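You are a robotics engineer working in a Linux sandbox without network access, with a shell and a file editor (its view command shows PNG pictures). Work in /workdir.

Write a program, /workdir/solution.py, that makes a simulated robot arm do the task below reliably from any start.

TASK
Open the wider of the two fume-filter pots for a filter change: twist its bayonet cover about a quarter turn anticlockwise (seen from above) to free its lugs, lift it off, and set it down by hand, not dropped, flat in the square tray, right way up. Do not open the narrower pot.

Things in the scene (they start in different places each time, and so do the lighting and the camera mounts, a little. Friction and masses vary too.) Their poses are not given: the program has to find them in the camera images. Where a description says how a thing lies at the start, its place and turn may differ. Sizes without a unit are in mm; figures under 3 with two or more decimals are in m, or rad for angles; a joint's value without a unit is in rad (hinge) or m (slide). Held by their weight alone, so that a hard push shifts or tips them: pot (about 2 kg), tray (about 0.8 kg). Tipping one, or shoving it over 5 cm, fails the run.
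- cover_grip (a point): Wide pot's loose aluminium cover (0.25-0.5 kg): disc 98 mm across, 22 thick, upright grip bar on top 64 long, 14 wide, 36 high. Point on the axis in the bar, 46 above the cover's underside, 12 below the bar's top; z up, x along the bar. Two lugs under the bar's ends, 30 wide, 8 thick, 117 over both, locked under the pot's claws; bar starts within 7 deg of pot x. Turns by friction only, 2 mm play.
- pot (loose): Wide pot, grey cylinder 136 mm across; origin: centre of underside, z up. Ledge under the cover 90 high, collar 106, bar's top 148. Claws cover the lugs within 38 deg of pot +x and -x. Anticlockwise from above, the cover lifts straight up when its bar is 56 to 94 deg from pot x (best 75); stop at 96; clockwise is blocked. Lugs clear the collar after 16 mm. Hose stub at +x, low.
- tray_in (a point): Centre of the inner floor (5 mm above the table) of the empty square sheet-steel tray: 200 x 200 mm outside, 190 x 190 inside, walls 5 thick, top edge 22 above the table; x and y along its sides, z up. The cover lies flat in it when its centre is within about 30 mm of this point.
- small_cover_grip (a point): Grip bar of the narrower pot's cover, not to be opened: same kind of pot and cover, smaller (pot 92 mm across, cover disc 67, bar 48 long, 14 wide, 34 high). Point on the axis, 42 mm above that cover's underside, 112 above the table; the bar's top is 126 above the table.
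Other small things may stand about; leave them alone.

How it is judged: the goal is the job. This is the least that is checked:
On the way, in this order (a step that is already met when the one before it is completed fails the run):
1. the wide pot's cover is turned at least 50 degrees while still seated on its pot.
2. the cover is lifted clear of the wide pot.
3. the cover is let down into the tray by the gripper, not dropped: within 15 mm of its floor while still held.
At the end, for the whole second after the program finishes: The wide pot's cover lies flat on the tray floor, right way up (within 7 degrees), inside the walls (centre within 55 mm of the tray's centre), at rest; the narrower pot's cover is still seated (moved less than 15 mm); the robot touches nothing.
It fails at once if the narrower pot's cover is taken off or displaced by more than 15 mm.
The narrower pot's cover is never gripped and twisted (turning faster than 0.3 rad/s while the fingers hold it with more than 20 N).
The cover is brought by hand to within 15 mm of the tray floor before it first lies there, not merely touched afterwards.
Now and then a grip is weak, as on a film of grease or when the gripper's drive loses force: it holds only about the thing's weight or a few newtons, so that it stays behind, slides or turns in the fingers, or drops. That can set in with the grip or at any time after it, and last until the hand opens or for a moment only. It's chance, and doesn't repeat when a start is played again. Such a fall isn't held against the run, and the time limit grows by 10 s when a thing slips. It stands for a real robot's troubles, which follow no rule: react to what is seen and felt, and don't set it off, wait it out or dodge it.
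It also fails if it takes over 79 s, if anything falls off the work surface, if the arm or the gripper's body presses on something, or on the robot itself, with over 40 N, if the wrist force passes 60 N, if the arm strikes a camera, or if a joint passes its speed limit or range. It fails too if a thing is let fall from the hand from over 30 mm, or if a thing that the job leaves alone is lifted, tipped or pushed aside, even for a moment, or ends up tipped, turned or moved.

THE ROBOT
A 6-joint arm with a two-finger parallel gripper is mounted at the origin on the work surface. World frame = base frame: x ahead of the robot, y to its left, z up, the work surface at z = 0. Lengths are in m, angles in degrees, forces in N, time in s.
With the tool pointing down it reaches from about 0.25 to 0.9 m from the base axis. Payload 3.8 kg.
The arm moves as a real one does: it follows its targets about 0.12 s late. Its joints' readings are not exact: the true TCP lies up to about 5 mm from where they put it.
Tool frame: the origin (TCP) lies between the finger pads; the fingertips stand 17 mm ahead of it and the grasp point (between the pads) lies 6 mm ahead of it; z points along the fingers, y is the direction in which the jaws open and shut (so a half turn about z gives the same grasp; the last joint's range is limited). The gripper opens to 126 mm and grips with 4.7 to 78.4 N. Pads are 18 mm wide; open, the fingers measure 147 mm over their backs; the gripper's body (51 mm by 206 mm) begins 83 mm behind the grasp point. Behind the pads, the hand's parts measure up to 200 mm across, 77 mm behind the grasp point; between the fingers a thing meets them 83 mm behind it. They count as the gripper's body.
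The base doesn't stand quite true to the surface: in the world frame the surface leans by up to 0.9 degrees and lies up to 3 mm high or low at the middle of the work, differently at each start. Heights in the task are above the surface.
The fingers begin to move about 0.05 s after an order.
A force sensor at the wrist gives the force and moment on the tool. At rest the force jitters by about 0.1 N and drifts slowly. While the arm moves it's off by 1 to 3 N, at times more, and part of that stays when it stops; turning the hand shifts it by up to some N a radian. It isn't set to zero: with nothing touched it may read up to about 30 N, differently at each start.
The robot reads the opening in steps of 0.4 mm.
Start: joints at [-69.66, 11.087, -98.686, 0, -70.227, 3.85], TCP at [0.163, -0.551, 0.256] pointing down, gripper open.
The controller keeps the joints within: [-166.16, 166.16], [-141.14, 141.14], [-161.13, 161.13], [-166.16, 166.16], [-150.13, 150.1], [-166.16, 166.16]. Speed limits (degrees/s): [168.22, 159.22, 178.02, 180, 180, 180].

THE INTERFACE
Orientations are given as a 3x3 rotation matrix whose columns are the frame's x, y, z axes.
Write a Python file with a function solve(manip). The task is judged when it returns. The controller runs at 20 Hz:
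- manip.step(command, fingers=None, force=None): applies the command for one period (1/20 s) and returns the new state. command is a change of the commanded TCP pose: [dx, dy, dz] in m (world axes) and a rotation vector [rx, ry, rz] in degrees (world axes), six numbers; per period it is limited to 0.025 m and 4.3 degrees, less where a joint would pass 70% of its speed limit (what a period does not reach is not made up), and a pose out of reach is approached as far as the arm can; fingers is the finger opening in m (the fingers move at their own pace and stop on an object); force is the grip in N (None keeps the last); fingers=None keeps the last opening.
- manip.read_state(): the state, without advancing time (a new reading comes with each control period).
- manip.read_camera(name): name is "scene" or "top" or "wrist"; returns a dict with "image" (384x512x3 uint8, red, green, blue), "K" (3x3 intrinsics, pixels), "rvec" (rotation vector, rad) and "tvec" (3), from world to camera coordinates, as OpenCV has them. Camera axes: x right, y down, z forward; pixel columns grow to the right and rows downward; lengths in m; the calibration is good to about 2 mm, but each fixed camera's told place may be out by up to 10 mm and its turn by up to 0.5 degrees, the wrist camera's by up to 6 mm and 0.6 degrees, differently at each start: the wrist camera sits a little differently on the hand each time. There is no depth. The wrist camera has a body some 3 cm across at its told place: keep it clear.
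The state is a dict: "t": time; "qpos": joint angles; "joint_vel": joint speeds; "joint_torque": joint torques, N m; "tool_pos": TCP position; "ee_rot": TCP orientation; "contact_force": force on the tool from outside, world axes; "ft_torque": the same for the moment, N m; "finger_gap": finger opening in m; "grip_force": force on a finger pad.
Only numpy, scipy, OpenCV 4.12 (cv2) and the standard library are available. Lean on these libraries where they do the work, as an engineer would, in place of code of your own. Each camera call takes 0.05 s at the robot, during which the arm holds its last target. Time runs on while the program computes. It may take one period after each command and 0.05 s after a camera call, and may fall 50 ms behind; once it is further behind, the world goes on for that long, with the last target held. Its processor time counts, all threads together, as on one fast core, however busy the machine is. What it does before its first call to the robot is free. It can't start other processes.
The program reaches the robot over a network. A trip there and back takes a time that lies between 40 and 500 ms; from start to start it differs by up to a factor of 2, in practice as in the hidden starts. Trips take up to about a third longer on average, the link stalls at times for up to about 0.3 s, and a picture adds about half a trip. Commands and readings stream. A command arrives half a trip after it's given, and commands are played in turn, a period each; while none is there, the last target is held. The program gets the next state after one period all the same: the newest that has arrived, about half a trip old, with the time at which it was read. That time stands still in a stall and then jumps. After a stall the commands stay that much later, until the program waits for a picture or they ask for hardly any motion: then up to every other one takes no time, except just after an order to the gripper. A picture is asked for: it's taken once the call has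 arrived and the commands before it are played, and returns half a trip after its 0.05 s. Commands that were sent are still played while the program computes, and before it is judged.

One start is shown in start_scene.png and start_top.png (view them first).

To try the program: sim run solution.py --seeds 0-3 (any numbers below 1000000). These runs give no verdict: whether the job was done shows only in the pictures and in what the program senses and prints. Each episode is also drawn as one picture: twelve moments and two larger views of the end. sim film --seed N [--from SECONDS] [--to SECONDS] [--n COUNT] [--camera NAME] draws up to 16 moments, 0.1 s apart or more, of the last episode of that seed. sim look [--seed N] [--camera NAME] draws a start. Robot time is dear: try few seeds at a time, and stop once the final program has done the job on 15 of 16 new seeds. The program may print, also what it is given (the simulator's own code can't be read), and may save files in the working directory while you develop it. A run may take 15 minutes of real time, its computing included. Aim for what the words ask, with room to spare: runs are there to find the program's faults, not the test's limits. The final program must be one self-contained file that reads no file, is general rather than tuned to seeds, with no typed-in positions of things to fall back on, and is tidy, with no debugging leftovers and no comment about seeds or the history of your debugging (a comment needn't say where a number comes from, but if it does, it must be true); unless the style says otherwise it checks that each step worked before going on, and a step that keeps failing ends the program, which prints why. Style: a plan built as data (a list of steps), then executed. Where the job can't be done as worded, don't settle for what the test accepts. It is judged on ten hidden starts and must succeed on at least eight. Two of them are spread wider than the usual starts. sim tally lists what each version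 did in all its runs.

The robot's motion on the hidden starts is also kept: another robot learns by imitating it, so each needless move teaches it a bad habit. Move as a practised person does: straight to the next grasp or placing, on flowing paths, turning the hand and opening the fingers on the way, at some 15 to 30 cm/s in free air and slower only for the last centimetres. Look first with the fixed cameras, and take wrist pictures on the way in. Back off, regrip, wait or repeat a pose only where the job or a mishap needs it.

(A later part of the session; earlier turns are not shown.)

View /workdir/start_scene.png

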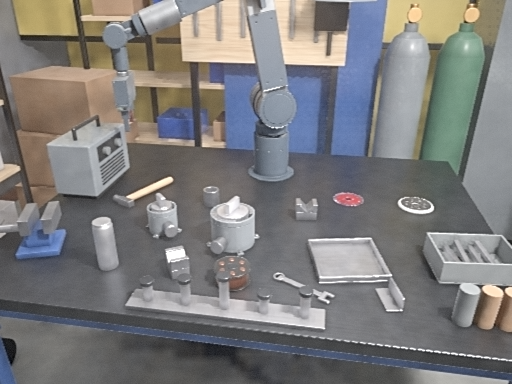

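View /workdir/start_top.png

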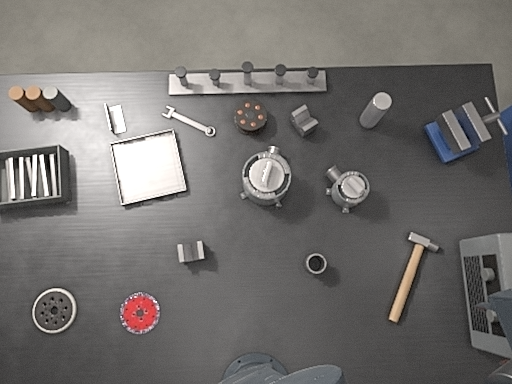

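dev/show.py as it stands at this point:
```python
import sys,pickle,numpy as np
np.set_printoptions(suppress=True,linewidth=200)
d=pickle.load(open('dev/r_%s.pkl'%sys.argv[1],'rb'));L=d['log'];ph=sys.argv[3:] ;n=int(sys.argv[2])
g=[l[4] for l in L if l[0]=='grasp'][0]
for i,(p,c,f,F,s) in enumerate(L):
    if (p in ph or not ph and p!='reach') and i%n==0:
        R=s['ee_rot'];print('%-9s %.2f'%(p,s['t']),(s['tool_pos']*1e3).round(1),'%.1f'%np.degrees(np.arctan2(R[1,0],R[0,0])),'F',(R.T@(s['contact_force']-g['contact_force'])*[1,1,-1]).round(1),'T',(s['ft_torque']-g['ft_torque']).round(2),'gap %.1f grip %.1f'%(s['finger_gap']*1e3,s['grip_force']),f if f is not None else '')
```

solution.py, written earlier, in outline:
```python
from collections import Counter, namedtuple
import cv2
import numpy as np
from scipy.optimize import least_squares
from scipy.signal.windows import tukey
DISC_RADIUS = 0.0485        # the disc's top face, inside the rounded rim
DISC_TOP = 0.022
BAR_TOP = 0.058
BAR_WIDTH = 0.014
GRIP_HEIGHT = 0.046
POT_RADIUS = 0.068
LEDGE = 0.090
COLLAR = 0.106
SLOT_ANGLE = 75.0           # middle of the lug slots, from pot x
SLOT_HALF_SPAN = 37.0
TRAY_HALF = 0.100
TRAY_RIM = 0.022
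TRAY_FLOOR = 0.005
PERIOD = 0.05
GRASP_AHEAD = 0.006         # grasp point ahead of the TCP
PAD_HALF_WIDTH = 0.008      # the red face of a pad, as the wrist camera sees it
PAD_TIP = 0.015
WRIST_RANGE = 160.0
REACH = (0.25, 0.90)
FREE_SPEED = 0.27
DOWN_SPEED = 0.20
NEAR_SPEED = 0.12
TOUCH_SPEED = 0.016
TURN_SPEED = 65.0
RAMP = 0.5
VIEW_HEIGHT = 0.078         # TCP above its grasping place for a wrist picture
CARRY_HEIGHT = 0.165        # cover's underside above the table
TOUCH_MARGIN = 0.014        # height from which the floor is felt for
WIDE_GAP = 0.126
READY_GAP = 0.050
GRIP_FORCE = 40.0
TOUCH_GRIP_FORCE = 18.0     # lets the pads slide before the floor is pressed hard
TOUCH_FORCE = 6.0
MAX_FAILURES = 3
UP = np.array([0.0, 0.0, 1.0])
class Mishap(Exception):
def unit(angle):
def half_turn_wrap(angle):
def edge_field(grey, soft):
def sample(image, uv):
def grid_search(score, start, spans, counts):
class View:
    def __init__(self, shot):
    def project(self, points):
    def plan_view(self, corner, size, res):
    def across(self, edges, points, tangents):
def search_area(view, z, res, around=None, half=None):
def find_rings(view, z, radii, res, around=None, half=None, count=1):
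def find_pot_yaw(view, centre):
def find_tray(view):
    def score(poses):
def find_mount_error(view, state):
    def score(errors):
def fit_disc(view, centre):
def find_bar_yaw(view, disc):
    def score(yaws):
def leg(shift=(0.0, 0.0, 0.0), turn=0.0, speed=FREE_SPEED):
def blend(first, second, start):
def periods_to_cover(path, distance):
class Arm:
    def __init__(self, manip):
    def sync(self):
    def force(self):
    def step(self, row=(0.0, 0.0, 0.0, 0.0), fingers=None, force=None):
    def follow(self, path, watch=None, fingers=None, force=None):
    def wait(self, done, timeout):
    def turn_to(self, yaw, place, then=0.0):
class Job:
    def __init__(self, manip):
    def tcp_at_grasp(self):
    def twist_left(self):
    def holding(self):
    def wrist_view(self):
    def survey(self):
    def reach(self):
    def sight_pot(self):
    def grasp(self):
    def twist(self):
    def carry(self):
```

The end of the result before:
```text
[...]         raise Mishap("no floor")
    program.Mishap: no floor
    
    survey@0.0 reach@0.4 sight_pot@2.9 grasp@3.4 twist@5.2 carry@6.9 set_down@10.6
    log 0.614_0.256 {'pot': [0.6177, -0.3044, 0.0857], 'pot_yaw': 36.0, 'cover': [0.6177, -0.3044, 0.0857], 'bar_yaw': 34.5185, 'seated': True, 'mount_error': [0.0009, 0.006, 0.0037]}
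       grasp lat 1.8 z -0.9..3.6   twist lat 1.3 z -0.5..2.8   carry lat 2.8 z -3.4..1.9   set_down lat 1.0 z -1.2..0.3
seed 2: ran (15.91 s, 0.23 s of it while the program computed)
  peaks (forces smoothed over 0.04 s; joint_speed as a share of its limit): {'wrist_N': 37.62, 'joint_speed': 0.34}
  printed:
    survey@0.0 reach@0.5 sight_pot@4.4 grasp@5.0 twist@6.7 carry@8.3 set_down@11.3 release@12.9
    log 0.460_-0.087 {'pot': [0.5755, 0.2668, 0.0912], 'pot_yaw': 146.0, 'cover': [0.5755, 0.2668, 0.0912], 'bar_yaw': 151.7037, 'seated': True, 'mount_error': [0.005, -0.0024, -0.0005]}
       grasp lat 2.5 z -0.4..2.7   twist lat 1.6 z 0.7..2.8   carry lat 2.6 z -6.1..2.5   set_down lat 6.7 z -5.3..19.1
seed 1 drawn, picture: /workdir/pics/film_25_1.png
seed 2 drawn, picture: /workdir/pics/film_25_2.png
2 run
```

```bash
cd /workdir; python3 dev/show.py 0.614_0.256 3; echo; python3 dev/show.py 0.460_-0.087 3 grasp twist carry;  python3 dev/show.py 0.460_-0.087 1 set_down release
```

View /workdir/pics/film_25_1.png

```text
grasp     3.53 [ 607.1 -288.8  221.5] -144.1 F [-0.   0.2 -0.3] T [-0.   -0.02  0.  ] gap 126.2 grip 0.0 
grasp     3.68 [ 607.1 -288.3  220.8] -144.0 F [ 0.   0.1 -0.8] T [0. 0. 0.] gap 126.2 grip 0.0 
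grasp     3.83 [ 608.2 -288.3  220.7] -144.0 F [-0.   0.4 -0.4] T [ 0.01 -0.   -0.  ] gap 103.7 grip 0.0 
grasp     3.98 [ 610.6 -289.3  216.6] -144.2 F [0.3 0.4 0.1] T [ 0.01 -0.    0.  ] gap 70.5 grip 0.0 
grasp     4.13 [ 615.9 -295.1  204.8] -144.7 F [-0.4 -0.1  0.3] T [-0.01 -0.04  0.01] gap 51.3 grip 0.0 
grasp     4.28 [ 619.5 -302.   189.6] -145.3 F [-0.  -0.  -0.6] T [-0.02 -0.02  0.  ] gap 50.2 grip 0.0 
grasp     4.43 [ 620.4 -304.1  174.5] -145.4 F [ 0.1 -0.4  0.3] T [-0.01 -0.02  0.01] gap 50.2 grip 0.0 
grasp     4.58 [ 618.1 -303.4  156.6] -145.4 F [ 0.2 -0.4  0.2] T [-0.    0.    0.01] gap 50.2 grip 0.0 
grasp     4.73 [ 617.5 -303.2  142.8] -145.4 F [-0.3 -0.1 -0.1] T [-0.   -0.01  0.  ] gap 50.2 grip 0.0 
grasp     4.88 [ 617.5 -303.2  136.2] -145.5 F [ 0.1 -0.3 -0.3] T [-0.01 -0.01  0.01] gap 50.2 grip 0.0 
grasp     5.03 [ 617.8 -303.4  135.4] -145.5 F [ 0.1 -0.2 -0. ] T [-0.01 -0.    0.  ] gap 37.6 grip 0.0 
grasp     5.18 [ 618.1 -303.5  135.4] -145.5 F [-1.   1.5  3.6] T [0.49 0.1  0.  ] gap 13.7 grip 40.0 
twist     5.33 [ 618.1 -303.5  135.4] -145.5 F [ 0.1 -0.3  2.4] T [0.06 0.05 0.02] gap 13.7 grip 40.0 
twist     5.48 [ 618.1 -303.5  135.4] -145.5 F [ 0.1 -0.6  1.4] T [-0.01  0.01  0.04] gap 14.0 grip 17.5 
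twist     5.63 [ 618.1 -303.5  135.4] -145.2 F [-0.2 -0.1  1.3] T [ 0.1   0.02 -0.05] gap 14.0 grip 17.5 
twist     5.78 [ 617.7 -303.3  135.1] -142.4 F [-0.3 -0.2  1.2] T [ 0.13  0.03 -0.06] gap 14.0 grip 17.5 
twist     5.93 [ 617.6 -303.3  134.9] -136.0 F [-0.3  0.   1.1] T [ 0.17  0.06 -0.06] gap 14.0 grip 17.5 
twist     6.08 [ 617.5 -303.3  134.9] -127.3 F [-0.5 -0.8  1.2] T [ 0.19  0.1  -0.05] gap 14.0 grip 17.5 
twist     6.23 [ 617.5 -303.3  134.9] -118.0 F [-0.9  0.5  0.8] T [ 0.22  0.15 -0.06] gap 14.0 grip 17.5 
twist     6.38 [ 617.5 -303.3  134.9] -108.8 F [-0.6  0.3  0.5] T [ 0.22  0.2  -0.06] gap 14.0 grip 17.5 
twist     6.53 [ 617.5 -303.3  134.9] -99.5 F [-0.9 -0.3  0.5] T [ 0.23  0.21 -0.07] gap 14.0 grip 17.5 
twist     6.68 [ 617.5 -303.3  134.9] -90.2 F [0.  0.5 0.5] T [ 0.19  0.25 -0.09] gap 14.0 grip 17.5 
twist     6.83 [ 617.5 -303.3  134.9] -81.1 F [-1.   0.  -0.5] T [ 0.15  0.29 -0.11] gap 14.0 grip 17.5 
carry     6.98 [ 617.5 -303.3  134.9] -73.8 F [-0.5 -0.2  0.5] T [ 0.11  0.31 -0.1 ] gap 14.0 grip 17.5 
carry     7.13 [ 617.5 -303.3  134.9] -70.1 F [-0.9 -0.   0.9] T [ 0.1   0.31 -0.11] gap 14.0 grip 17.5 
carry     7.28 [ 617.5 -303.3  134.9] -69.1 F [-0.4 -0.1  0.4] T [ 0.09  0.31 -0.12] gap 14.0 grip 17.5 
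carry     7.43 [ 617.3 -303.2  135. ] -69.0 F [ 1.2 -1.8  0.9] T [-0.1  -0.11 -0.07] gap 14.0 grip 17.5 
carry     7.58 [ 613.1 -301.4  141.4] -69.0 F [-0.2 -0.1 -3.2] T [ 0.02  0.09 -0.07] gap 14.0 grip 17.5 
carry     7.73 [ 615.9 -302.6  166. ] -69.0 F [ 0.8 -2.7  0. ] T [ 0.1  -0.26 -0.07] gap 11.1 grip 0.0 
carry     7.88 [ 616.8 -296.   190.7] -69.4 F [ 0.7  0.7 -1.2] T [-0.07  0.11 -0.07] gap 0.4 grip 0.0 
carry     8.03 [ 620.6 -267.9  208.4] -69.3 F [-0.3  0.   0.6] T [-0.02  0.   -0.08] gap 0.4 grip 0.0 
carry     8.18 [ 618.9 -227.4  213. ] -69.1 F [ 0.2 -0.2 -0.5] T [ 0.03  0.04 -0.07] gap 0.4 grip 0.0 
carry     8.33 [ 616.  -187.   213.6] -69.0 F [-0.2  0.9 -0. ] T [ 0.04  0.1  -0.07] gap 0.4 grip 0.0 
carry     8.48 [ 615.7 -147.7  213.4] -69.0 F [-0.1 -1.  -1. ] T [ 0.01  0.02 -0.07] gap 0.4 grip 0.0 
carry     8.63 [ 615.4 -108.5  213.4] -69.0 F [-0.1 -0.4 -0.2] T [ 0.02  0.03 -0.07] gap 0.4 grip 0.0 
carry     8.78 [615.1 -69.3 213.5] -69.0 F [ 0.5 -0.9 -0.6] T [ 0.02  0.02 -0.07] gap 0.4 grip 0.0 
carry     8.93 [614.9 -30.1 213.5] -69.0 F [-0.3  0.4 -1.3] T [ 0.02  0.03 -0.08] gap 0.4 grip 0.0 
carry     9.08 [614.6   9.1 213.5] -69.0 F [ 1.  -0.7 -0.3] T [ 0.03 -0.   -0.06] gap 0.4 grip 0.0 
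carry     9.23 [612.8  48.1 213.5] -69.0 F [ 0.6 -1.   0.3] T [ 0.04  0.01 -0.07] gap 0.4 grip 0.0 
carry     9.38 [611.4  87.  215. ] -69.0 F [-0.   0.8 -0.1] T [ 0.02  0.04 -0.07] gap 0.4 grip 0.0 
carry     9.53 [612.9 126.5 215.9] -69.0 F [-0.2  0.2 -0.4] T [ 0.02  0.03 -0.07] gap 0.4 grip 0.0 
carry     9.68 [613.1 165.8 215.8] -69.0 F [ 1.  -0.7  0.3] T [ 0.01  0.04 -0.07] gap 0.4 grip 0.0 
carry     9.83 [613.2 204.8 214.1] -69.0 F [ 0.4 -0.8  0.8] T [ 0.06  0.02 -0.07] gap 0.4 grip 0.0 
carry     9.98 [611.5 236.7 203.2] -68.9 F [-0.9 -0.7  0.3] T [ 0.09  0.06 -0.07] gap 0.4 grip 0.0 
carry     10.13 [614.4 254.8 178.5] -68.8 F [-0.1 -1.4  0.4] T [ 0.09  0.02 -0.07] gap 0.4 grip 0.0 
carry     10.28 [616.  258.2 149.5] -68.9 F [ 1.3 -1.1  0.2] T [ 0.01  0.03 -0.07] gap 0.4 grip 0.0 
carry     10.43 [615.3 257.9 120.9] -69.0 F [ 0.2 -0.4  0.6] T [ 0.02  0.03 -0.07] gap 0.4 grip 0.0 
carry     10.58 [615.3 257.8  93.9] -69.0 F [-0.3 -1.  -0.6] T [ 0.02  0.02 -0.07] gap 0.4 grip 0.0 
set_down  10.73 [613.8 257.1  72.8] -69.0 F [ 0.3 -0.1 -1.1] T [ 0.02  0.03 -0.06] gap 0.4 grip 0.0 
set_down  10.88 [613.5 257.   64.9] -69.0 F [ 0.3 -0.5 -0.7] T [ 0.02  0.03 -0.06] gap 0.4 grip 0.0 
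set_down  11.03 [614.5 257.5  64. ] -69.0 F [ 0.1 -0.5  0.2] T [ 0.03  0.02 -0.06] gap 0.4 grip 0.0 
set_down  11.18 [614.2 257.3  61.4] -69.0 F [ 0.1 -0.4  0.1] T [ 0.03  0.03 -0.07] gap 0.4 grip 0.0 
set_down  11.33 [613.8 257.1  58.3] -69.0 F [-0.1 -0.5 -0.1] T [ 0.01  0.03 -0.07] gap 0.4 grip 0.0 
set_down  11.48 [613.7 257.1  55.8] -69.0 F [ 0.4 -0.5 -0.2] T [ 0.02  0.03 -0.07] gap 0.4 grip 0.0 
set_down  11.63 [613.7 257.1  53.3] -69.0 F [ 0.2 -0.1 -0.2] T [ 0.03  0.04 -0.07] gap 0.4 grip 0.0 
set_down  11.78 [613.7 257.1  50.9] -69.0 F [ 0.2 -0.5 -0.4] T [ 0.02  0.03 -0.08] gap 0.4 grip 0.0 
set_down  11.93 [613.7 257.1  48.5] -69.0 F [ 0.5 -0.5  0.1] T [ 0.02  0.02 -0.07] gap 0.4 grip 0.0 
set_down  12.08 [613.7 257.1  46.1] -69.0 F [ 0.4 -0.5 -0.3] T [ 0.02  0.01 -0.07] gap 0.4 grip 0.0 
set_down  12.23 [613.7 257.1  43.7] -69.0 F [-0.2 -0.3  0.1] T [ 0.02  0.02 -0.08] gap 0.4 grip 0.0 
set_down  12.38 [613.7 257.1  41.3] -69.0 F [ 0.4 -0.4 -0.3] T [ 0.02  0.03 -0.07] gap 0.4 grip 0.0 
set_down  12.53 [613.7 257.1  38.9] -69.0 F [ 0.1 -0.3  0.3] T [ 0.02  0.03 -0.07] gap 0.4 grip 0.0 

grasp     5.11 [579.9 269.1 221.4] -33.0 F [0.1 0.  0. ] T [ 0.01 -0.01 -0.01] gap 126.2 grip 0.0 
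grasp     5.26 [580.1 269.2 221.2] -33.0 F [-0.1  0.   0.3] T [-0. -0.  0.] gap 126.2 grip 0.0 
grasp     5.41 [580.1 269.2 221.1] -32.6 F [-0.6 -0.1  0.4] T [-0.01 -0.   -0.01] gap 105.5 grip 0.0 
grasp     5.56 [579.6 269.  219.8] -30.4 F [-1.  -0.1  1.1] T [-0.    0.01 -0.01] gap 72.3 grip 0.0 
grasp     5.71 [577.6 267.9 209.1] -28.7 F [0.5 0.1 0.8] T [-0.    0.02 -0.01] gap 51.3 grip 0.0 
grasp     5.86 [576.4 267.2 192. ] -28.4 F [-0.   1.   0.3] T [ 0.01  0.01 -0.01] gap 50.2 grip 0.0 
grasp     6.01 [576.4 267.2 175.1] -28.3 F [-0.3  0.1 -0.1] T [ 0.01  0.01 -0.01] gap 50.2 grip 0.0 
grasp     6.16 [576.3 267.2 159.5] -28.3 F [-0.2 -0.3  0.2] T [ 0.01  0.   -0.02] gap 50.2 grip 0.0 
grasp     6.31 [576.1 267.1 147.8] -28.3 F [-0.1 -0.1 -0.4] T [ 0.01  0.   -0.  ] gap 50.2 grip 0.0 
grasp     6.46 [576.3 267.2 143.1] -28.3 F [-0.5  0.   0.1] T [ 0.01  0.   -0.01] gap 50.2 grip 0.0 
grasp     6.61 [576.7 267.4 142.9] -28.3 F [-0.4  0.2  0.1] T [ 0.01  0.   -0.02] gap 31.0 grip 0.0 
twist     6.76 [576.8 267.4 142.9] -28.3 F [-0.1  0.6  1.5] T [ 0.08  0.02 -0.  ] gap 13.7 grip 39.9 
twist     6.91 [576.8 267.4 142.9] -28.3 F [-0.2  0.9  1.9] T [ 0.08 -0.01 -0.01] gap 13.7 grip 40.0 
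twist     7.06 [576.8 267.4 142.9] -28.3 F [-0.1  0.8  1.9] T [ 0.08 -0.01 -0.01] gap 13.7 grip 40.0 
twist     7.21 [576.8 267.4 142.9] -27.6 F [ 0.7 -0.1  1.3] T [ 0.11 -0.32 -0.07] gap 13.7 grip 40.0 
twist     7.36 [576.8 267.4 142.9] -24.1 F [ 0.6 -0.4  1.3] T [ 0.14 -0.31 -0.07] gap 13.7 grip 39.9 
twist     7.51 [576.8 267.4 142.9] -17.1 F [1.4 0.  0.7] T [ 0.14 -0.31 -0.07] gap 13.7 grip 39.9 
twist     7.66 [576.8 267.4 142.9] -8.3 F [1.5 0.4 1.2] T [ 0.12 -0.3  -0.08] gap 13.7 grip 39.9 
twist     7.81 [576.8 267.4 142.9] 0.8 F [-0.2  0.8  1.7] T [ 0.07 -0.28 -0.09] gap 13.7 grip 39.9 
twist     7.96 [576.8 267.4 142.9] 10.0 F [-0.   0.6  2. ] T [ 0.03 -0.3  -0.1 ] gap 13.7 grip 39.9 
twist     8.11 [576.8 267.4 142.9] 19.2 F [1.1 1.1 2.8] T [ 0.   -0.31 -0.11] gap 13.7 grip 39.9 
twist     8.26 [576.8 267.4 142.9] 28.2 F [0.3 0.9 1.6] T [-0.02 -0.35 -0.11] gap 13.7 grip 39.9 
carry     8.41 [576.8 267.4 142.9] 35.7 F [0.3 1.3 2.2] T [-0.04 -0.35 -0.12] gap 13.7 grip 39.9 
carry     8.56 [576.8 267.4 142.9] 39.7 F [-0.2  1.2  2.1] T [-0.04 -0.37 -0.13] gap 13.7 grip 39.9 
carry     8.71 [576.8 267.4 142.9] 40.8 F [-0.1  1.2  2.3] T [-0.03 -0.36 -0.12] gap 13.7 grip 39.9 
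carry     8.86 [576.8 267.4 142.9] 41.0 F [-0.1  1.3  2.5] T [-0.03 -0.36 -0.12] gap 13.7 grip 39.9 
carry     9.01 [572.3 265.  147.6] 41.0 F [ 1.7  1.9 -5.9] T [-0.09 -0.69 -0.04] gap 13.7 grip 39.9 
carry     9.16 [573.8 265.8 170.3] 41.1 F [ 0.   0.5 -5. ] T [ 0.03  0.08 -0.05] gap 13.7 grip 39.9 
carry     9.31 [573.  261.8 195.8] 41.4 F [ 0.4 -1.5 -4.8] T [ 0.15  0.27 -0.04] gap 13.7 grip 39.9 
carry     9.46 [569.1 238.9 215. ] 41.4 F [ 1.7 -0.1 -2.9] T [ 0.12  0.08 -0.05] gap 13.7 grip 39.9 
carry     9.61 [556.7 202.9 221.2] 41.3 F [-0.5  0.6 -4.1] T [ 0.02  0.13 -0.04] gap 13.7 grip 39.9 
carry     9.76 [542.  164.4 222. ] 41.3 F [-1.6 -0.4 -4.7] T [-0.04  0.27 -0.04] gap 13.7 grip 39.9 
carry     9.91 [530.1 127.4 221.9] 41.3 F [-0.4  0.3 -4.2] T [ 0.01  0.13 -0.04] gap 13.7 grip 39.9 
carry     10.06 [518.2  90.4 221.9] 41.3 F [-0.  -0.2 -2.9] T [ 0.02  0.13 -0.05] gap 13.7 grip 39.9 
carry     10.21 [506.3  53.5 221.9] 41.3 F [-0.4 -0.3 -4.1] T [ 0.01  0.13 -0.05] gap 13.7 grip 39.9 
carry     10.36 [494.4  16.6 221.9] 41.3 F [-0.4  0.3 -3.9] T [ 0.01  0.13 -0.05] gap 13.7 grip 39.9 
carry     10.51 [482.8 -20.3 221.5] 41.3 F [ 0.2 -0.4 -3.6] T [-0.01  0.14 -0.05] gap 13.7 grip 39.9 
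carry     10.66 [472.6 -54.6 215.6] 41.2 F [-0.   0.4 -4.2] T [-0.1   0.18 -0.04] gap 13.7 grip 39.9 
carry     10.81 [466.6 -77.7 201.2] 41.0 F [-0.9  0.6 -3.1] T [-0.15  0.14 -0.04] gap 13.7 grip 39.9 
carry     10.96 [464.1 -85.7 175.1] 41.0 F [-0.6  0.3 -3.2] T [-0.06  0.19 -0.05] gap 13.7 grip 39.9 
carry     11.11 [463.9 -86.2 146.4] 41.1 F [-0.9 -1.5 -3.7] T [ 0.01  0.15 -0.05] gap 13.7 grip 39.9 
carry     11.26 [464.3 -86.2 118.4] 41.1 F [ 0.4 -0.2 -4.6] T [ 0.01  0.15 -0.05] gap 13.7 grip 39.9 
set_down  11.36 [464.1 -86.2 101.5] 41.1 F [-0.7 -0.3 -5.3] T [ 0.01  0.15 -0.05] gap 13.7 grip 39.9 
set_down  11.41 [463.9 -86.2  94.4] 41.1 F [-0.2 -0.  -4.1] T [ 0.01  0.18 -0.04] gap 13.7 grip 39.9 
set_down  11.46 [463.9 -86.2  88.2] 41.1 F [ 0.3 -0.3 -4.5] T [ 0.01  0.12 -0.04] gap 13.7 grip 39.9 
set_down  11.51 [463.6 -86.1  83. ] 41.1 F [ 0.2 -0.4 -5. ] T [ 0.01  0.12 -0.05] gap 13.7 grip 39.9 
set_down  11.56 [463.  -86.1  78.9] 41.1 F [ 0.  -0.3 -5. ] T [ 0.01  0.15 -0.05] gap 13.7 grip 39.9 
set_down  11.61 [462.4 -86.   76. ] 41.1 F [-0.1 -1.  -5.1] T [ 0.04  0.21 -0.03] gap 14.0 grip 17.9 
set_down  11.66 [462.1 -86.   74.3] 41.1 F [-0.1 -0.5 -4.6] T [ 0.02  0.17 -0.05] gap 14.0 grip 17.9 
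set_down  11.71 [462.2 -86.   73.3] 41.1 F [-0.1 -0.2 -4.1] T [ 0.01  0.15 -0.04] gap 14.0 grip 17.9 
set_down  11.76 [462.5 -86.   72.5] 41.1 F [ 0.5 -0.2 -3.8] T [ 0.01  0.13 -0.04] gap 14.0 grip 17.9 
set_down  11.81 [462.5 -86.1  71.7] 41.1 F [ 0.2  0.1 -3.6] T [ 0.    0.13 -0.04] gap 14.0 grip 17.9 
set_down  11.86 [462.4 -86.3  70.7] 41.0 F [ 0.1 -0.2 -4. ] T [ 0.01  0.12 -0.04] gap 14.0 grip 17.9 
set_down  11.91 [462.2 -86.5  69.6] 41.0 F [ 0.  -0.2 -4. ] T [ 0.    0.14 -0.05] gap 14.0 grip 17.9 
set_down  11.96 [461.9 -86.6  68.5] 41.0 F [ 0.1 -0.4 -3.7] T [ 0.    0.14 -0.05] gap 14.0 grip 17.9 
set_down  12.01 [461.7 -86.7  67.4] 41.0 F [-0.2 -0.2 -4. ] T [ 0.01  0.14 -0.03] gap 14.0 grip 17.9 
set_down  12.06 [461.6 -86.7  66.4] 41.0 F [-0.  -0.3 -4.4] T [ 0.02  0.14 -0.05] gap 14.0 grip 17.9 
set_down  12.11 [461.5 -86.7  65.5] 41.0 F [-0.  -0.5 -4.5] T [ 0.02  0.14 -0.05] gap 14.0 grip 17.9 
set_down  12.16 [461.4 -86.6  64.6] 41.0 F [ 0.2 -0.6 -4.4] T [ 0.01  0.14 -0.04] gap 14.0 grip 17.9 
set_down  12.21 [461.4 -86.6  63.7] 41.0 F [ 0.   0.1 -4.3] T [ 0.01  0.14 -0.04] gap 14.0 grip 17.9 
set_down  12.26 [461.4 -86.6  62.9] 41.0 F [-0.  -0.1 -4.3] T [ 0.01  0.14 -0.05] gap 14.0 grip 17.9 
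set_down  12.31 [461.4 -86.6  62.1] 41.0 F [ 0.1 -0.1 -4.2] T [ 0.02  0.13 -0.04] gap 14.0 grip 17.9 
set_down  12.36 [461.4 -86.6  61.3] 41.0 F [ 0.2 -0.4 -4. ] T [ 0.01  0.14 -0.04] gap 14.0 grip 17.9 
set_down  12.41 [461.4 -86.6  60.4] 41.0 F [ 0.  -0.4 -4. ] T [ 0.01  0.14 -0.05] gap 14.0 grip 17.9 
set_down  12.46 [461.4 -86.6  59.6] 41.0 F [-0.1 -0.1 -4. ] T [ 0.02  0.14 -0.05] gap 14.0 grip 17.9 
set_down  12.51 [461.4 -86.6  58.8] 41.0 F [-0.1  0.1 -4.2] T [ 0.02  0.13 -0.04] gap 14.0 grip 17.9 
set_down  12.56 [461.4 -86.6  58. ] 41.0 F [-0.1 -0.2 -4.1] T [ 0.01  0.13 -0.05] gap 14.0 grip 17.9 
set_down  12.61 [461.4 -86.6  57.2] 41.0 F [-0.3 -0.1 -4.3] T [ 0.01  0.14 -0.05] gap 14.0 grip 17.9 
set_down  12.66 [461.4 -86.6  56.4] 41.0 F [-0.2 -0.1 -3.9] T [ 0.02  0.12 -0.05] gap 14.0 grip 17.9 
set_down  12.71 [461.4 -86.6  55.6] 41.0 F [-0.2 -0.2 -3.7] T [ 0.01  0.12 -0.06] gap 14.0 grip 17.9 
set_down  12.76 [461.4 -86.6  54.8] 41.0 F [-0.  -0.2 -3.9] T [ 0.01  0.14 -0.05] gap 14.0 grip 17.9 
set_down  12.81 [461.4 -86.6  54. ] 41.0 F [-0.1 -0.5 -3.8] T [ 0.01  0.13 -0.05] gap 14.0 grip 17.9 
set_down  12.86 [461.4 -86.7  53.4] 41.0 F [-3.8 -5.6 19.1] T [ 0.48  1.26 -0.02] gap 14.0 grip 18.0 
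release   12.91 [461.6 -86.7  53.3] 41.0 F [-2.4 -6.3 37.1] T [ 0.79  1.4  -0.02] gap 14.0 grip 18.0 0.126
release   12.96 [461.6 -86.7  53. ] 41.0 F [-1.3 -7.2 37. ] T [ 1.08  1.43 -0.02] gap 14.0 grip 18.0 
release   13.01 [461.7 -86.7  52.6] 41.0 F [-1.9 -8.5 37. ] T [ 1.17  1.64 -0.01] gap 14.0 grip 18.0 
release   13.06 [461.9 -86.7  52.1] 41.0 F [-2.2 -8.  37. ] T [ 1.08  1.69 -0.02] gap 14.0 grip 18.0 
release   13.11 [462.1 -86.7  51.4] 41.0 F [-1.9 -7.9 37.1] T [ 1.13  1.67 -0.03] gap 14.0 grip 18.0 
release   13.16 [462.3 -86.7  50.7] 41.0 F [-1.9 -8.  37.2] T [ 1.16  1.63 -0.04] gap 14.0 grip 18.0 
release   13.21 [462.5 -86.8  49.5] 41.0 F [-0.5  0.4 -2.1] T [-0.06  0.11 -0.05] gap 15.5 grip 0.0 
release   13.26 [462.8 -86.8  48.4] 41.0 F [ 0.8 -0.6  0.3] T [ 0.    0.08 -0.05] gap 22.9 grip 0.0 
release   13.31 [462.1 -86.7  47.6] 41.0 F [ 0.6 -0.3  0.5] T [-0.    0.11 -0.05] gap 32.8 grip 0.0 
release   13.36 [461.6 -86.7  47.1] 41.0 F [ 0.1 -0.1  0.2] T [ 0.    0.13 -0.04] gap 43.9 grip 0.0 
release   13.41 [461.4 -86.6  46.9] 41.0 F [-0.2 -0.2  0.2] T [-0.    0.14 -0.04] gap 55.0 grip 0.0 
release   13.46 [461.4 -86.6  46.9] 41.0 F [-0.3 -0.2  0.3] T [ 0.    0.15 -0.05] gap 66.1 grip 0.0 
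release   13.51 [461.4 -86.6  46.9] 41.0 F [-0.2 -0.2  0.3] T [-0.    0.15 -0.05] gap 77.1 grip 0.0 
release   13.56 [461.4 -86.6  46.9] 41.0 F [-0.3 -0.2  0.3] T [ 0.01  0.14 -0.05] gap 88.6 grip 0.0 
release   13.61 [461.4 -86.6  46.9] 41.0 F [-0.3 -0.2  0.2] T [ 0.    0.14 -0.04] gap 99.6 grip 0.0 
release   13.66 [460.9 -86.6  47.5] 41.0 F [ 0.5  0.5 -0.3] T [-0.01  0.07 -0.05] gap 111.1 grip 0.0 
release   13.71 [458.9 -86.4  49.6] 41.0 F [-0.8 -0.4 -0.9] T [ 0.01  0.15 -0.05] gap 120.3 grip 0.0 
release   13.76 [457.1 -86.2  53.6] 41.0 F [-0.3 -0.  -1. ] T [ 0.    0.14 -0.05] gap 124.0 grip 0.0 
release   13.81 [455.9 -86.1  59.4] 41.0 F [-0.7 -0.4 -0.6] T [-0.    0.19 -0.05] gap 125.5 grip 0.0 
release   13.86 [456.  -86.1  67.1] 41.0 F [-0.6 -0.3 -1.1] T [ 0.    0.17 -0.04] gap 125.8 grip 0.0 
release   13.91 [457.2 -86.2  75.8] 41.0 F [-0.  -0.4  0.3] T [ 0.    0.14 -0.05] gap 125.8 grip 0.0 
release   13.96 [458.2 -86.3  84.6] 41.0 F [ 0.2 -0.7  0.7] T [ 0.01  0.13 -0.04] gap 125.8 grip 0.0 
release   14.01 [459.  -86.4  93. ] 41.0 F [-1.   0.   0.7] T [-0.    0.13 -0.05] gap 125.8 grip 0.0
```

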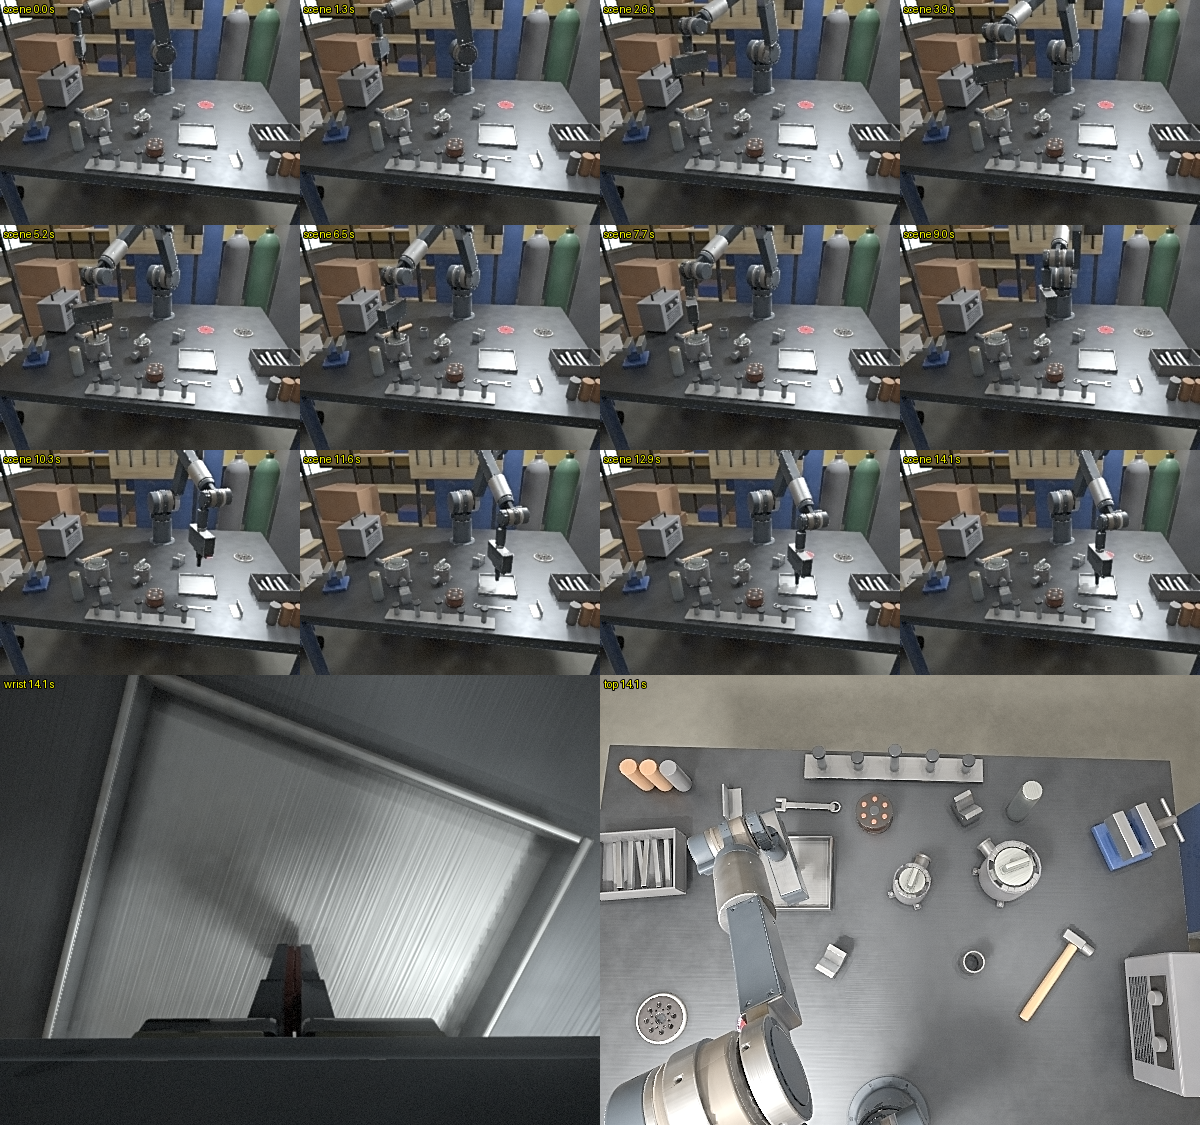

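```bash
cd /workdir; cat > dev/drop_tail.py <<'E'
def _solve(m):
    job=Job(m)
    for s in (Job.survey,Job.reach,Job.sight_pot,Job.grasp,Job.twist): s(job)
    arm=job.arm;frac=float(np.modf(abs(job.tray[0])*7777)[0])
    rise=leg(.075*UP,speed=.15);over=leg((job.tray-arm.pos)*(1,1,0));path=blend(rise,over,periods_to_cover(rise,.03))
    n=int(8+frac*(len(path)-10));arm.follow(path[:n]);at=arm.pos.copy()
    arm.follow(path[n:n+6],fingers=.126);arm.follow(leg(np.append(at[:2],.22)-arm.pos));job.wrist_view();print('frac',frac,at)
E
(cat solution.py; sed 's/^#FAULT/#F/' dev/wrap.py; cat dev/drop_tail.py) > dev/run.py; mkdir -p dev/old; mv dev/r_* dev/old; sim run dev/run.py --seeds 3-10 | grep -v -e peaks -e drawn -e printed
cat > dev/pics.py <<'E'
import glob,pickle,cv2,numpy as np,sys,os
a=[]
for f in sorted(glob.glob(sys.argv[1]),key=os.path.getmtime):
    P=pickle.load(open(f,'rb'))['pics']
    for p in (P[-1:] if len(sys.argv)<3 else P[2:]):
        im=p[2]['image'][:330,:,::-1].copy();cv2.putText(im,f[-16:-4]+' '+p[1],(5,15),0,.5,(0,255,255));a.append(im)
while len(a)%4:a.append(a[0]*0)
cv2.imwrite('dev/m.png',np.vstack([np.hstack(a[i:i+4]) for i in range(0,len(a),4)]))
E
python3 dev/pics.py 'dev/r_*'
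```

View /workdir/dev/m.png

```text
seed 3: ran (10.65 s, 0.29 s of it while the program computed)
    frac 0.37589735505343924 [ 0.529  -0.0703  0.2128]
    survey@0.0 reach@0.4 sight_pot@2.7 grasp@3.1 twist@4.8 wrist_view@8.9
    log 0.493_0.363 {'pot': [0.5464, -0.2831, 0.0858], 'pot_yaw': 6.0, 'cover': [0.5464, -0.2831, 0.0858], 'bar_yaw': 6.4444, 'seated': True, 'mount_error': [0.0021, 0.0004, 0.0033]}
       grasp lat 3.5 z -0.8..1.2   twist lat 3.8 z -6.5..10.1
seed 4: ran (11.92 s, 0.41 s of it while the program computed)
    frac 0.9974637164250453 [0.5624 0.0684 0.2178]
    survey@0.0 reach@0.5 sight_pot@4.5 grasp@5.0 twist@6.6 wrist_view@10.2
    log 0.562_0.065 {'pot': [0.5892, 0.2874, 0.0908], 'pot_yaw': 146.0, 'cover': [0.5892, 0.2874, 0.0908], 'bar_yaw': 151.8519, 'seated': True, 'mount_error': [-0.0014, -0.0019, -0.0025]}
       grasp lat 13.3 z -0.8..2.8   twist lat 2.6 z -5.7..1.6
seed 5: ran (11.55 s, 0.25 s of it while the program computed)
    frac 0.35199483749238425 [ 0.5773 -0.1045  0.2131]
    survey@0.0 reach@0.6 sight_pot@3.5 grasp@4.1 twist@5.9 wrist_view@9.6
    log 0.576_-0.325 {'pot': [0.5778, -0.0367, 0.0868], 'pot_yaw': 162.0, 'cover': [0.5778, -0.0367, 0.0868], 'bar_yaw': 162.8889, 'seated': True, 'mount_error': [-0.0041, -0.0026, -0.0002]}
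       grasp lat 1.1 z -1.1..1.6   twist lat 6.8 z -7.3..4.7
seed 6: ran (12.16 s, 0.24 s of it while the program computed)
    frac 0.545439603788509 [ 0.576  -0.1687  0.2171]
    survey@0.0 reach@0.4 sight_pot@3.8 grasp@4.3 twist@6.0 wrist_view@10.4
    log 0.497_-0.379 {'pot': [0.659, 0.054, 0.0901], 'pot_yaw': 170.0, 'cover': [0.659, 0.054, 0.0901], 'bar_yaw': 169.4074, 'seated': True, 'mount_error': [0.0016, -0.0027, 0.0058]}
       grasp lat 1.2 z -1.0..1.1   twist lat 3.7 z -6.0..5.5
seed 7: ran (11.11 s, 0.29 s of it while the program computed)
    frac 0.15737745267506398 [0.5835 0.0866 0.1959]
    survey@0.0 reach@0.5 sight_pot@3.8 grasp@4.3 twist@6.0 wrist_view@9.2
    log 0.592_0.379 {'pot': [0.5833, 0.0785, 0.0926], 'pot_yaw': 158.0, 'cover': [0.5833, 0.0785, 0.0926], 'bar_yaw': 163.6296, 'seated': True, 'mount_error': [0.001, 0.0004, 0.0018]}
       grasp lat 2.2 z -1.2..4.4   twist lat 3.7 z -2.7..3.3
seed 8: ran (13.56 s, 0.25 s of it while the program computed)
    frac 0.5693296914478196 [ 0.5276 -0.034   0.216 ]
    survey@0.0 reach@0.5 sight_pot@4.5 grasp@5.1 twist@6.8 wrist_view@11.7
    log 0.544_-0.339 {'pot': [0.507, 0.3497, 0.089], 'pot_yaw': 22.0, 'cover': [0.507, 0.3497, 0.089], 'bar_yaw': 22.5926, 'seated': True, 'mount_error': [0.0033, 0.0004, 0.0028]}
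       grasp lat 6.2 z -0.8..2.9   twist lat 3.5 z -5.0..1.6
seed 9: ran (11.14 s, 0.37 s of it while the program computed)
    frac 0.43884682740917924 [0.5663 0.1022 0.2146]
    survey@0.0 reach@0.5 sight_pot@3.6 grasp@4.0 twist@5.7 wrist_view@9.4
    log 0.670_0.242 {'pot': [0.5092, 0.0256, 0.0876], 'pot_yaw': 22.0, 'cover': [0.5092, 0.0256, 0.0876], 'bar_yaw': 24.8889, 'seated': True, 'mount_error': [0.0027, -0.0024, 0.0025]}
       grasp lat 0.9 z -1.2..1.5   twist lat 4.8 z -5.1..5.5
seed 10: ran (11.26 s, 0.29 s of it while the program computed)
    frac 0.1784466822828108 [0.4693 0.0295 0.1996]
    survey@0.0 reach@0.6 sight_pot@3.5 grasp@4.1 twist@5.9 wrist_view@9.3
    log 0.616_0.273 {'pot': [0.462, 0.0174, 0.09], 'pot_yaw': 152.0, 'cover': [0.462, 0.0174, 0.09], 'bar_yaw': 150.6667, 'seated': True, 'mount_error': [0.0037, 0.0014, -0.0015]}
       grasp lat 6.1 z -2.2..0.7   twist lat 2.8 z -5.2..6.0
8 run
```

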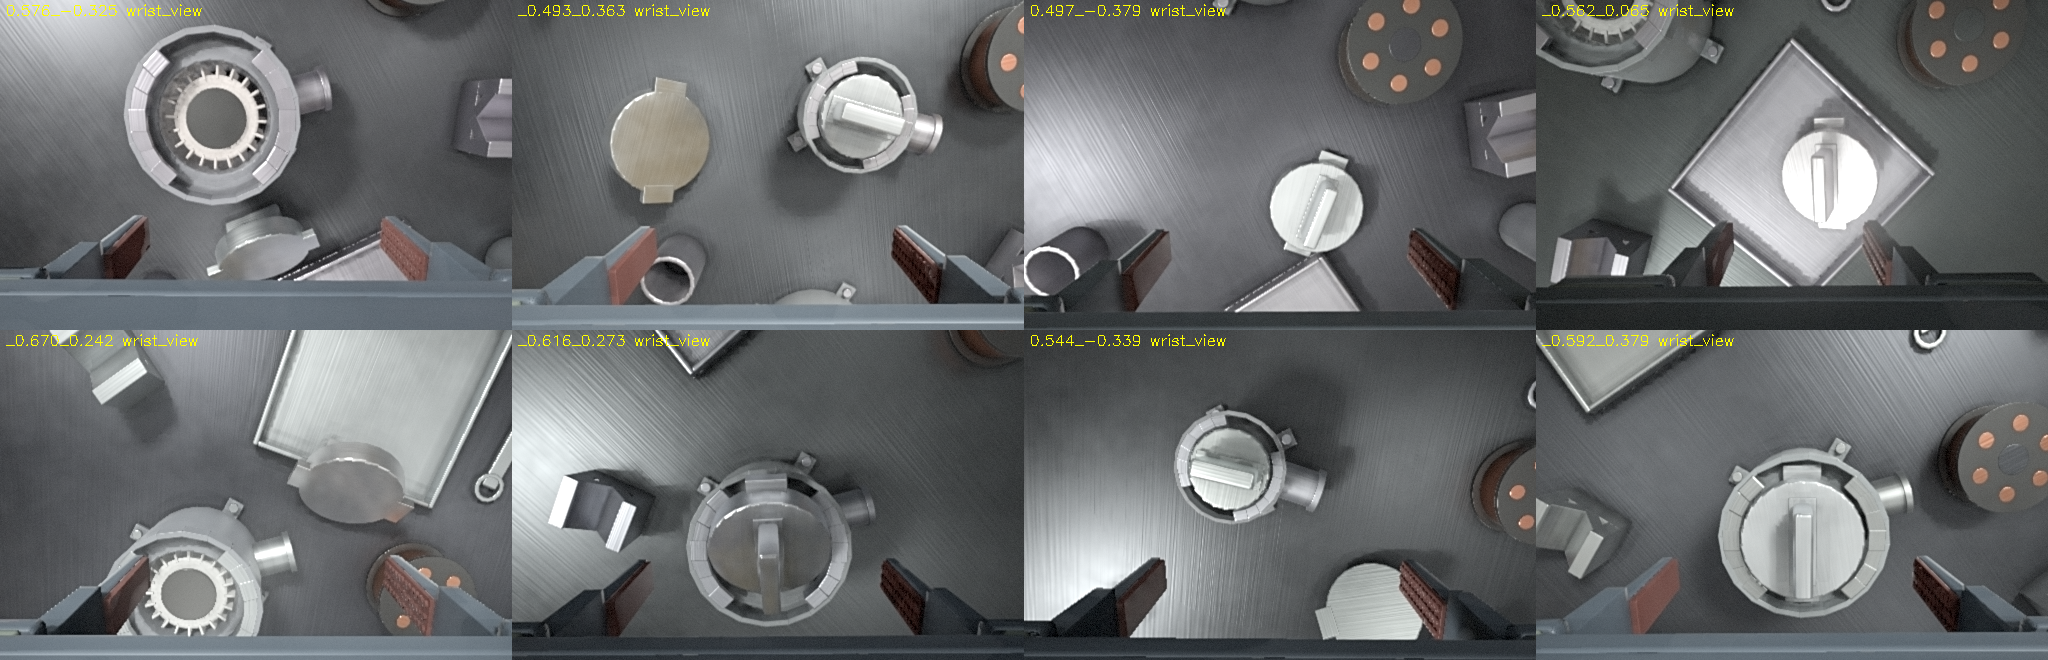

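```bash
cd /workdir; python3 -c "
import pickle,glob,numpy as np
from solution import *
np.set_printoptions(precision=2,suppress=True)
for i in range(7):
    d=pickle.load(open('dev/h_%02d.pkl'%i,'rb'))
    print(*[d[s]['ee_rot'].T@(View(d[w]).eye-d[s]['tool_pos'])*1e3 for w,s in (('w0','s0'),('w1','s1'),('w2','s2'))])
for f in glob.glob('dev/r_*'):
    p=pickle.load(open(f,'rb'))['pics'][1];s=p[3];print(f,s['ee_rot'].T@(View(p[2]).eye-s['tool_pos'])*1e3)
for i in range(16):
    v=View(pickle.load(open('dev/g_%02d.pkl'%i,'rb'))['top'])
    print(i,[(c[:2],round(q,2)) for c,q in find_rings(v,.09,(.033,.046),.0025,count=3)])
"; python3 dev/show.py 0.562_0.065 1 grasp | tail -12; python3 dev/show.py 0.493_0.363 1 twist | tail -42|head -30
```

```text
[  69.51   -0.68 -162.27] [  71.45   -2.37 -162.09] [  71.45   -2.22 -162.08]
[  69.91   -0.63 -162.34] [  71.49   -2.34 -162.11] [  71.45   -2.26 -162.09]
[  68.01    2.25 -164.  ] [  71.15   -2.2  -162.43] [  71.44   -2.26 -162.08]
[  68.19    2.31 -164.35] [  70.87   -2.03 -161.82] [  71.45   -2.26 -162.09]
[  68.73    0.49 -163.64] [  70.93   -2.29 -161.23] [  71.49   -2.16 -161.94]
[  69.92    0.36 -162.57] [  71.05   -2.37 -161.5 ] [  71.45   -2.25 -162.1 ]
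[  69.49    0.87 -162.57] [  71.03   -2.28 -161.44] [  71.55   -2.07 -162.2 ]
dev/r_0.576_-0.325.pkl [  69.93    0.02 -163.17]
dev/r_0.592_0.379.pkl [  70.39    0.17 -163.81]
dev/r_0.493_0.363.pkl [  69.04   -1.13 -163.86]
dev/r_0.670_0.242.pkl [  68.39   -0.94 -163.47]
dev/r_0.497_-0.379.pkl [  69.52   -0.13 -163.86]
dev/r_0.562_0.065.pkl [  71.33    0.8  -164.11]
dev/r_0.544_-0.339.pkl [  68.5     0.17 -163.74]
dev/r_0.616_0.273.pkl [  69.96    1.23 -163.43]
0 [(array([ 0.55, -0.29]), 0.69), (array([0.73, 0.01]), 0.46), (array([0.47, 0.34]), 0.39)]
1 [(array([ 0.57, -0.04]), 0.74), (array([0.75, 0.06]), 0.39), (array([ 0.58, -0.25]), 0.38)]
2 [(array([ 0.61, -0.02]), 0.63), (array([0.56, 0.66]), 0.46), (array([0.77, 0.01]), 0.41)]
3 [(array([ 0.59, -0.34]), 0.63), (array([0.75, 0.03]), 0.45), (array([ 0.5 , -0.04]), 0.38)]
4 [(array([ 0.56, -0.34]), 0.79), (array([0.74, 0.04]), 0.44), (array([0.49, 0.01]), 0.38)]
5 [(array([0.6 , 0.32]), 0.72), (array([ 0.78, -0.01]), 0.54), (array([0.57, 0.67]), 0.46)]
6 [(array([0.52, 0.31]), 0.72), (array([ 0.71, -0.09]), 0.44), (array([ 0.43, -0.31]), 0.35)]
7 [(array([ 0.56, -0.29]), 0.71), (array([ 0.8 , -0.07]), 0.41), (array([0.88, 0.04]), 0.41)]
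8 [(array([0.48, 0.  ]), 0.66), (array([0.76, 0.02]), 0.49), (array([ 0.33, -0.49]), 0.4)]
9 [(array([ 0.62, -0.26]), 0.52), (array([0.74, 0.04]), 0.52), (array([0.57, 0.66]), 0.39)]
10 [(array([0.72, 0.03]), 0.54), (array([ 0.55, -0.03]), 0.53), (array([0.46, 0.32]), 0.35)]
11 [(array([ 0.57, -0.37]), 0.63), (array([0.74, 0.02]), 0.39), (array([ 0.19, -0.66]), 0.38)]
12 [(array([ 0.56, -0.33]), 0.57), (array([ 0.79, -0.02]), 0.45), (array([ 0.2 , -0.42]), 0.39)]
13 [(array([ 0.5 , -0.28]), 0.66), (array([0.8, 0. ]), 0.42), (array([0.59, 0.69]), 0.3)]
14 [(array([0.57, 0.06]), 0.61), (array([ 0.76, -0.  ]), 0.46), (array([0.56, 0.68]), 0.35)]
15 [(array([ 0.56, -0.01]), 0.63), (array([ 0.8, -0.1]), 0.4), (array([0.57, 0.56]), 0.38)]
grasp     6.09 [589.  289.5 160.7] -28.0 F [-0.3 -0.3 -0.1] T [ 0.04  0.02 -0.01] gap 50.2 grip 0.0 
grasp     6.14 [589.1 289.2 155.8] -28.0 F [ 0.2 -0.  -0.8] T [ 0.01  0.01 -0.02] gap 50.2 grip 0.0 
grasp     6.19 [589.2 288.7 151.6] -28.1 F [-0.4  0.1 -0. ] T [-0.01  0.01 -0.01] gap 50.2 grip 0.0 
grasp     6.24 [589.3 288.4 148.1] -28.1 F [-0.1  0.2  0.1] T [ 0.    0.01 -0.01] gap 50.2 grip 0.0 0.0
grasp     6.29 [589.5 288.1 145.3] -28.1 F [-0.2  0.5 -0. ] T [-0.    0.01 -0.02] gap 50.2 grip 0.0 
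grasp     6.34 [589.6 287.9 143.5] -28.1 F [-0.   0.5 -0.2] T [-0.01 -0.   -0.  ] gap 50.2 grip 0.0 
grasp     6.39 [589.7 287.8 142.4] -28.2 F [0.2 0.5 0. ] T [-0.01  0.01 -0.01] gap 50.2 grip 0.0 
grasp     6.44 [589.9 287.8 141.9] -28.2 F [ 0.   0.4 -0. ] T [-0.    0.01 -0.01] gap 49.8 grip 0.0 
grasp     6.49 [590.  287.8 141.9] -28.2 F [0.1 0.2 0.3] T [ 0.    0.   -0.01] gap 43.9 grip 0.0 
grasp     6.54 [590.1 287.9 141.9] -28.2 F [0.1 0.2 0.2] T [-0.    0.01 -0.02] gap 34.3 grip 0.0 
grasp     6.59 [590.2 287.9 141.9] -28.2 F [-0.1  0.2  0.4] T [ 0.    0.   -0.02] gap 24.0 grip 0.0 
grasp     6.64 [590.1 287.8 141.9] -28.2 F [ 5.  12.3  2.8] T [-1.92  0.04  0.13] gap 13.7 grip 40.4 
twist     6.90 [ 546.4 -283.   137.9] 81.0 F [-1.3  2.9  5. ] T [-0.69 -0.89 -0.02] gap 13.7 grip 40.1 
twist     6.95 [ 544.4 -282.1  138.7] 81.1 F [-0.1  1.  -5.8] T [-0.03 -0.15 -0.02] gap 13.7 grip 40.0 
twist     7.00 [ 542.4 -281.2  141.5] 81.1 F [-1.4  3.6 -5.5] T [-0.33 -0.61 -0.02] gap 13.7 grip 40.0 
twist     7.05 [ 541.8 -280.9  146.8] 81.1 F [-0.7  1.9 -6.5] T [-0.25 -0.39 -0.01] gap 13.7 grip 40.0 
twist     7.10 [ 541.9 -281.   154.5] 81.1 F [ 0.1  0.1 -6.1] T [-0.    0.07 -0.02] gap 13.7 grip 40.0 
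twist     7.15 [ 543.  -281.   163.4] 81.1 F [-0.4  1.1 -6. ] T [-0.06 -0.01 -0.03] gap 13.7 grip 40.0 
twist     7.20 [ 544.5 -280.1  172.7] 81.1 F [-1.4  0.8 -4.4] T [-0.14 -0.08 -0.02] gap 13.7 grip 40.0 
twist     7.25 [ 545.4 -277.7  181.5] 81.0 F [-1.2  0.8 -3.9] T [-0.16 -0.08 -0.01] gap 13.7 grip 40.0 
twist     7.30 [ 545.7 -273.3  189.4] 81.0 F [-1.4 -0.2 -5.3] T [-0.12  0.06 -0.01] gap 13.7 grip 40.0 
twist     7.35 [ 546.7 -267.3  197.4] 80.9 F [-1.4  0.1 -3.4] T [-0.17 -0.01 -0.02] gap 13.7 grip 40.0 
twist     7.40 [ 547.9 -259.4  204.3] 80.9 F [-1.5  1.  -3.8] T [-0.19 -0.12 -0.02] gap 13.7 grip 40.0 
twist     7.45 [ 547.8 -249.1  209.2] 80.9 F [-0.8  0.9 -3.2] T [-0.12 -0.09 -0.01] gap 13.7 grip 40.0 
twist     7.50 [ 546.5 -237.1  212.3] 81.0 F [-0.5  1.5 -3.6] T [-0.06 -0.03 -0.02] gap 13.7 grip 40.0 
twist     7.55 [ 545.  -224.2  214.1] 81.0 F [-0.8  0.6 -4.9] T [-0.01  0.01 -0.02] gap 13.7 grip 40.0 
twist     7.60 [ 543.5 -211.1  215.2] 81.0 F [-0.5  0.  -4. ] T [-0.   -0.02 -0.02] gap 13.7 grip 40.0 
twist     7.65 [ 541.8 -197.7  215.8] 81.1 F [-0.6 -0.2 -4.1] T [ 0.01 -0.01 -0.03] gap 13.7 grip 40.0 
twist     7.70 [ 540.1 -184.4  216. ] 81.1 F [-0.8  0.1 -4.6] T [ 0.01 -0.01 -0.01] gap 13.7 grip 40.0 
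twist     7.75 [ 538.4 -171.2  216. ] 81.1 F [-0.1 -0.3 -4.6] T [ 0.01 -0.01 -0.02] gap 13.7 grip 40.0 
twist     7.80 [ 536.7 -158.   215.9] 81.1 F [-2.  -0.2 -4.1] T [ 0.01 -0.02 -0.03] gap 13.7 grip 40.0 
twist     7.85 [ 535.  -144.9  215.8] 81.1 F [-1.7 -0.2 -4.1] T [ 0.01 -0.02 -0.02] gap 13.7 grip 40.0 
twist     7.90 [ 533.4 -131.9  215.8] 81.1 F [-0.8 -1.4 -3. ] T [ 0.03  0.13 -0.01] gap 13.7 grip 40.0 0.126
twist     7.95 [ 532.5 -119.   215.8] 81.1 F [ 0.1 -0.1 -3.8] T [ 0.01 -0.05 -0.02] gap 13.7 grip 40.0 
twist     8.00 [ 531.5 -106.1  215.8] 81.1 F [-0.5 -0.2 -4.5] T [ 0.01 -0.03 -0.02] gap 13.7 grip 40.0 
twist     8.05 [530.4 -93.1 215.8] 81.1 F [-0.7  0.5 -4.4] T [ 0.01 -0.02 -0.02] gap 13.7 grip 40.0 
twist     8.10 [529.3 -80.2 216. ] 81.1 F [-0.3  0.5  0.3] T [-0.01 -0.02 -0.02] gap 15.5 grip 0.0 
twist     8.15 [528.4 -67.3 216.2] 81.1 F [-0.4  0.   0.3] T [ 0.    0.   -0.01] gap 22.9 grip 0.0 
twist     8.20 [527.6 -54.4 216.5] 81.1 F [-1.  -0.9 -0.2] T [-0.01  0.01 -0.02] gap 32.8 grip 0.0 
twist     8.25 [526.6 -41.4 216.6] 81.1 F [ 0.2 -0.7  0. ] T [-0.   -0.01 -0.02] gap 43.5 grip 0.0 
twist     8.30 [525.5 -28.5 216.7] 81.1 F [-0.  -0.8  1.5] T [-0.    0.   -0.02] gap 54.6 grip 0.0 
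twist     8.35 [524.4 -15.5 216.7] 81.1 F [-0.1  0.7  0.6] T [ 0.   -0.   -0.02] gap 66.1 grip 0.0
```

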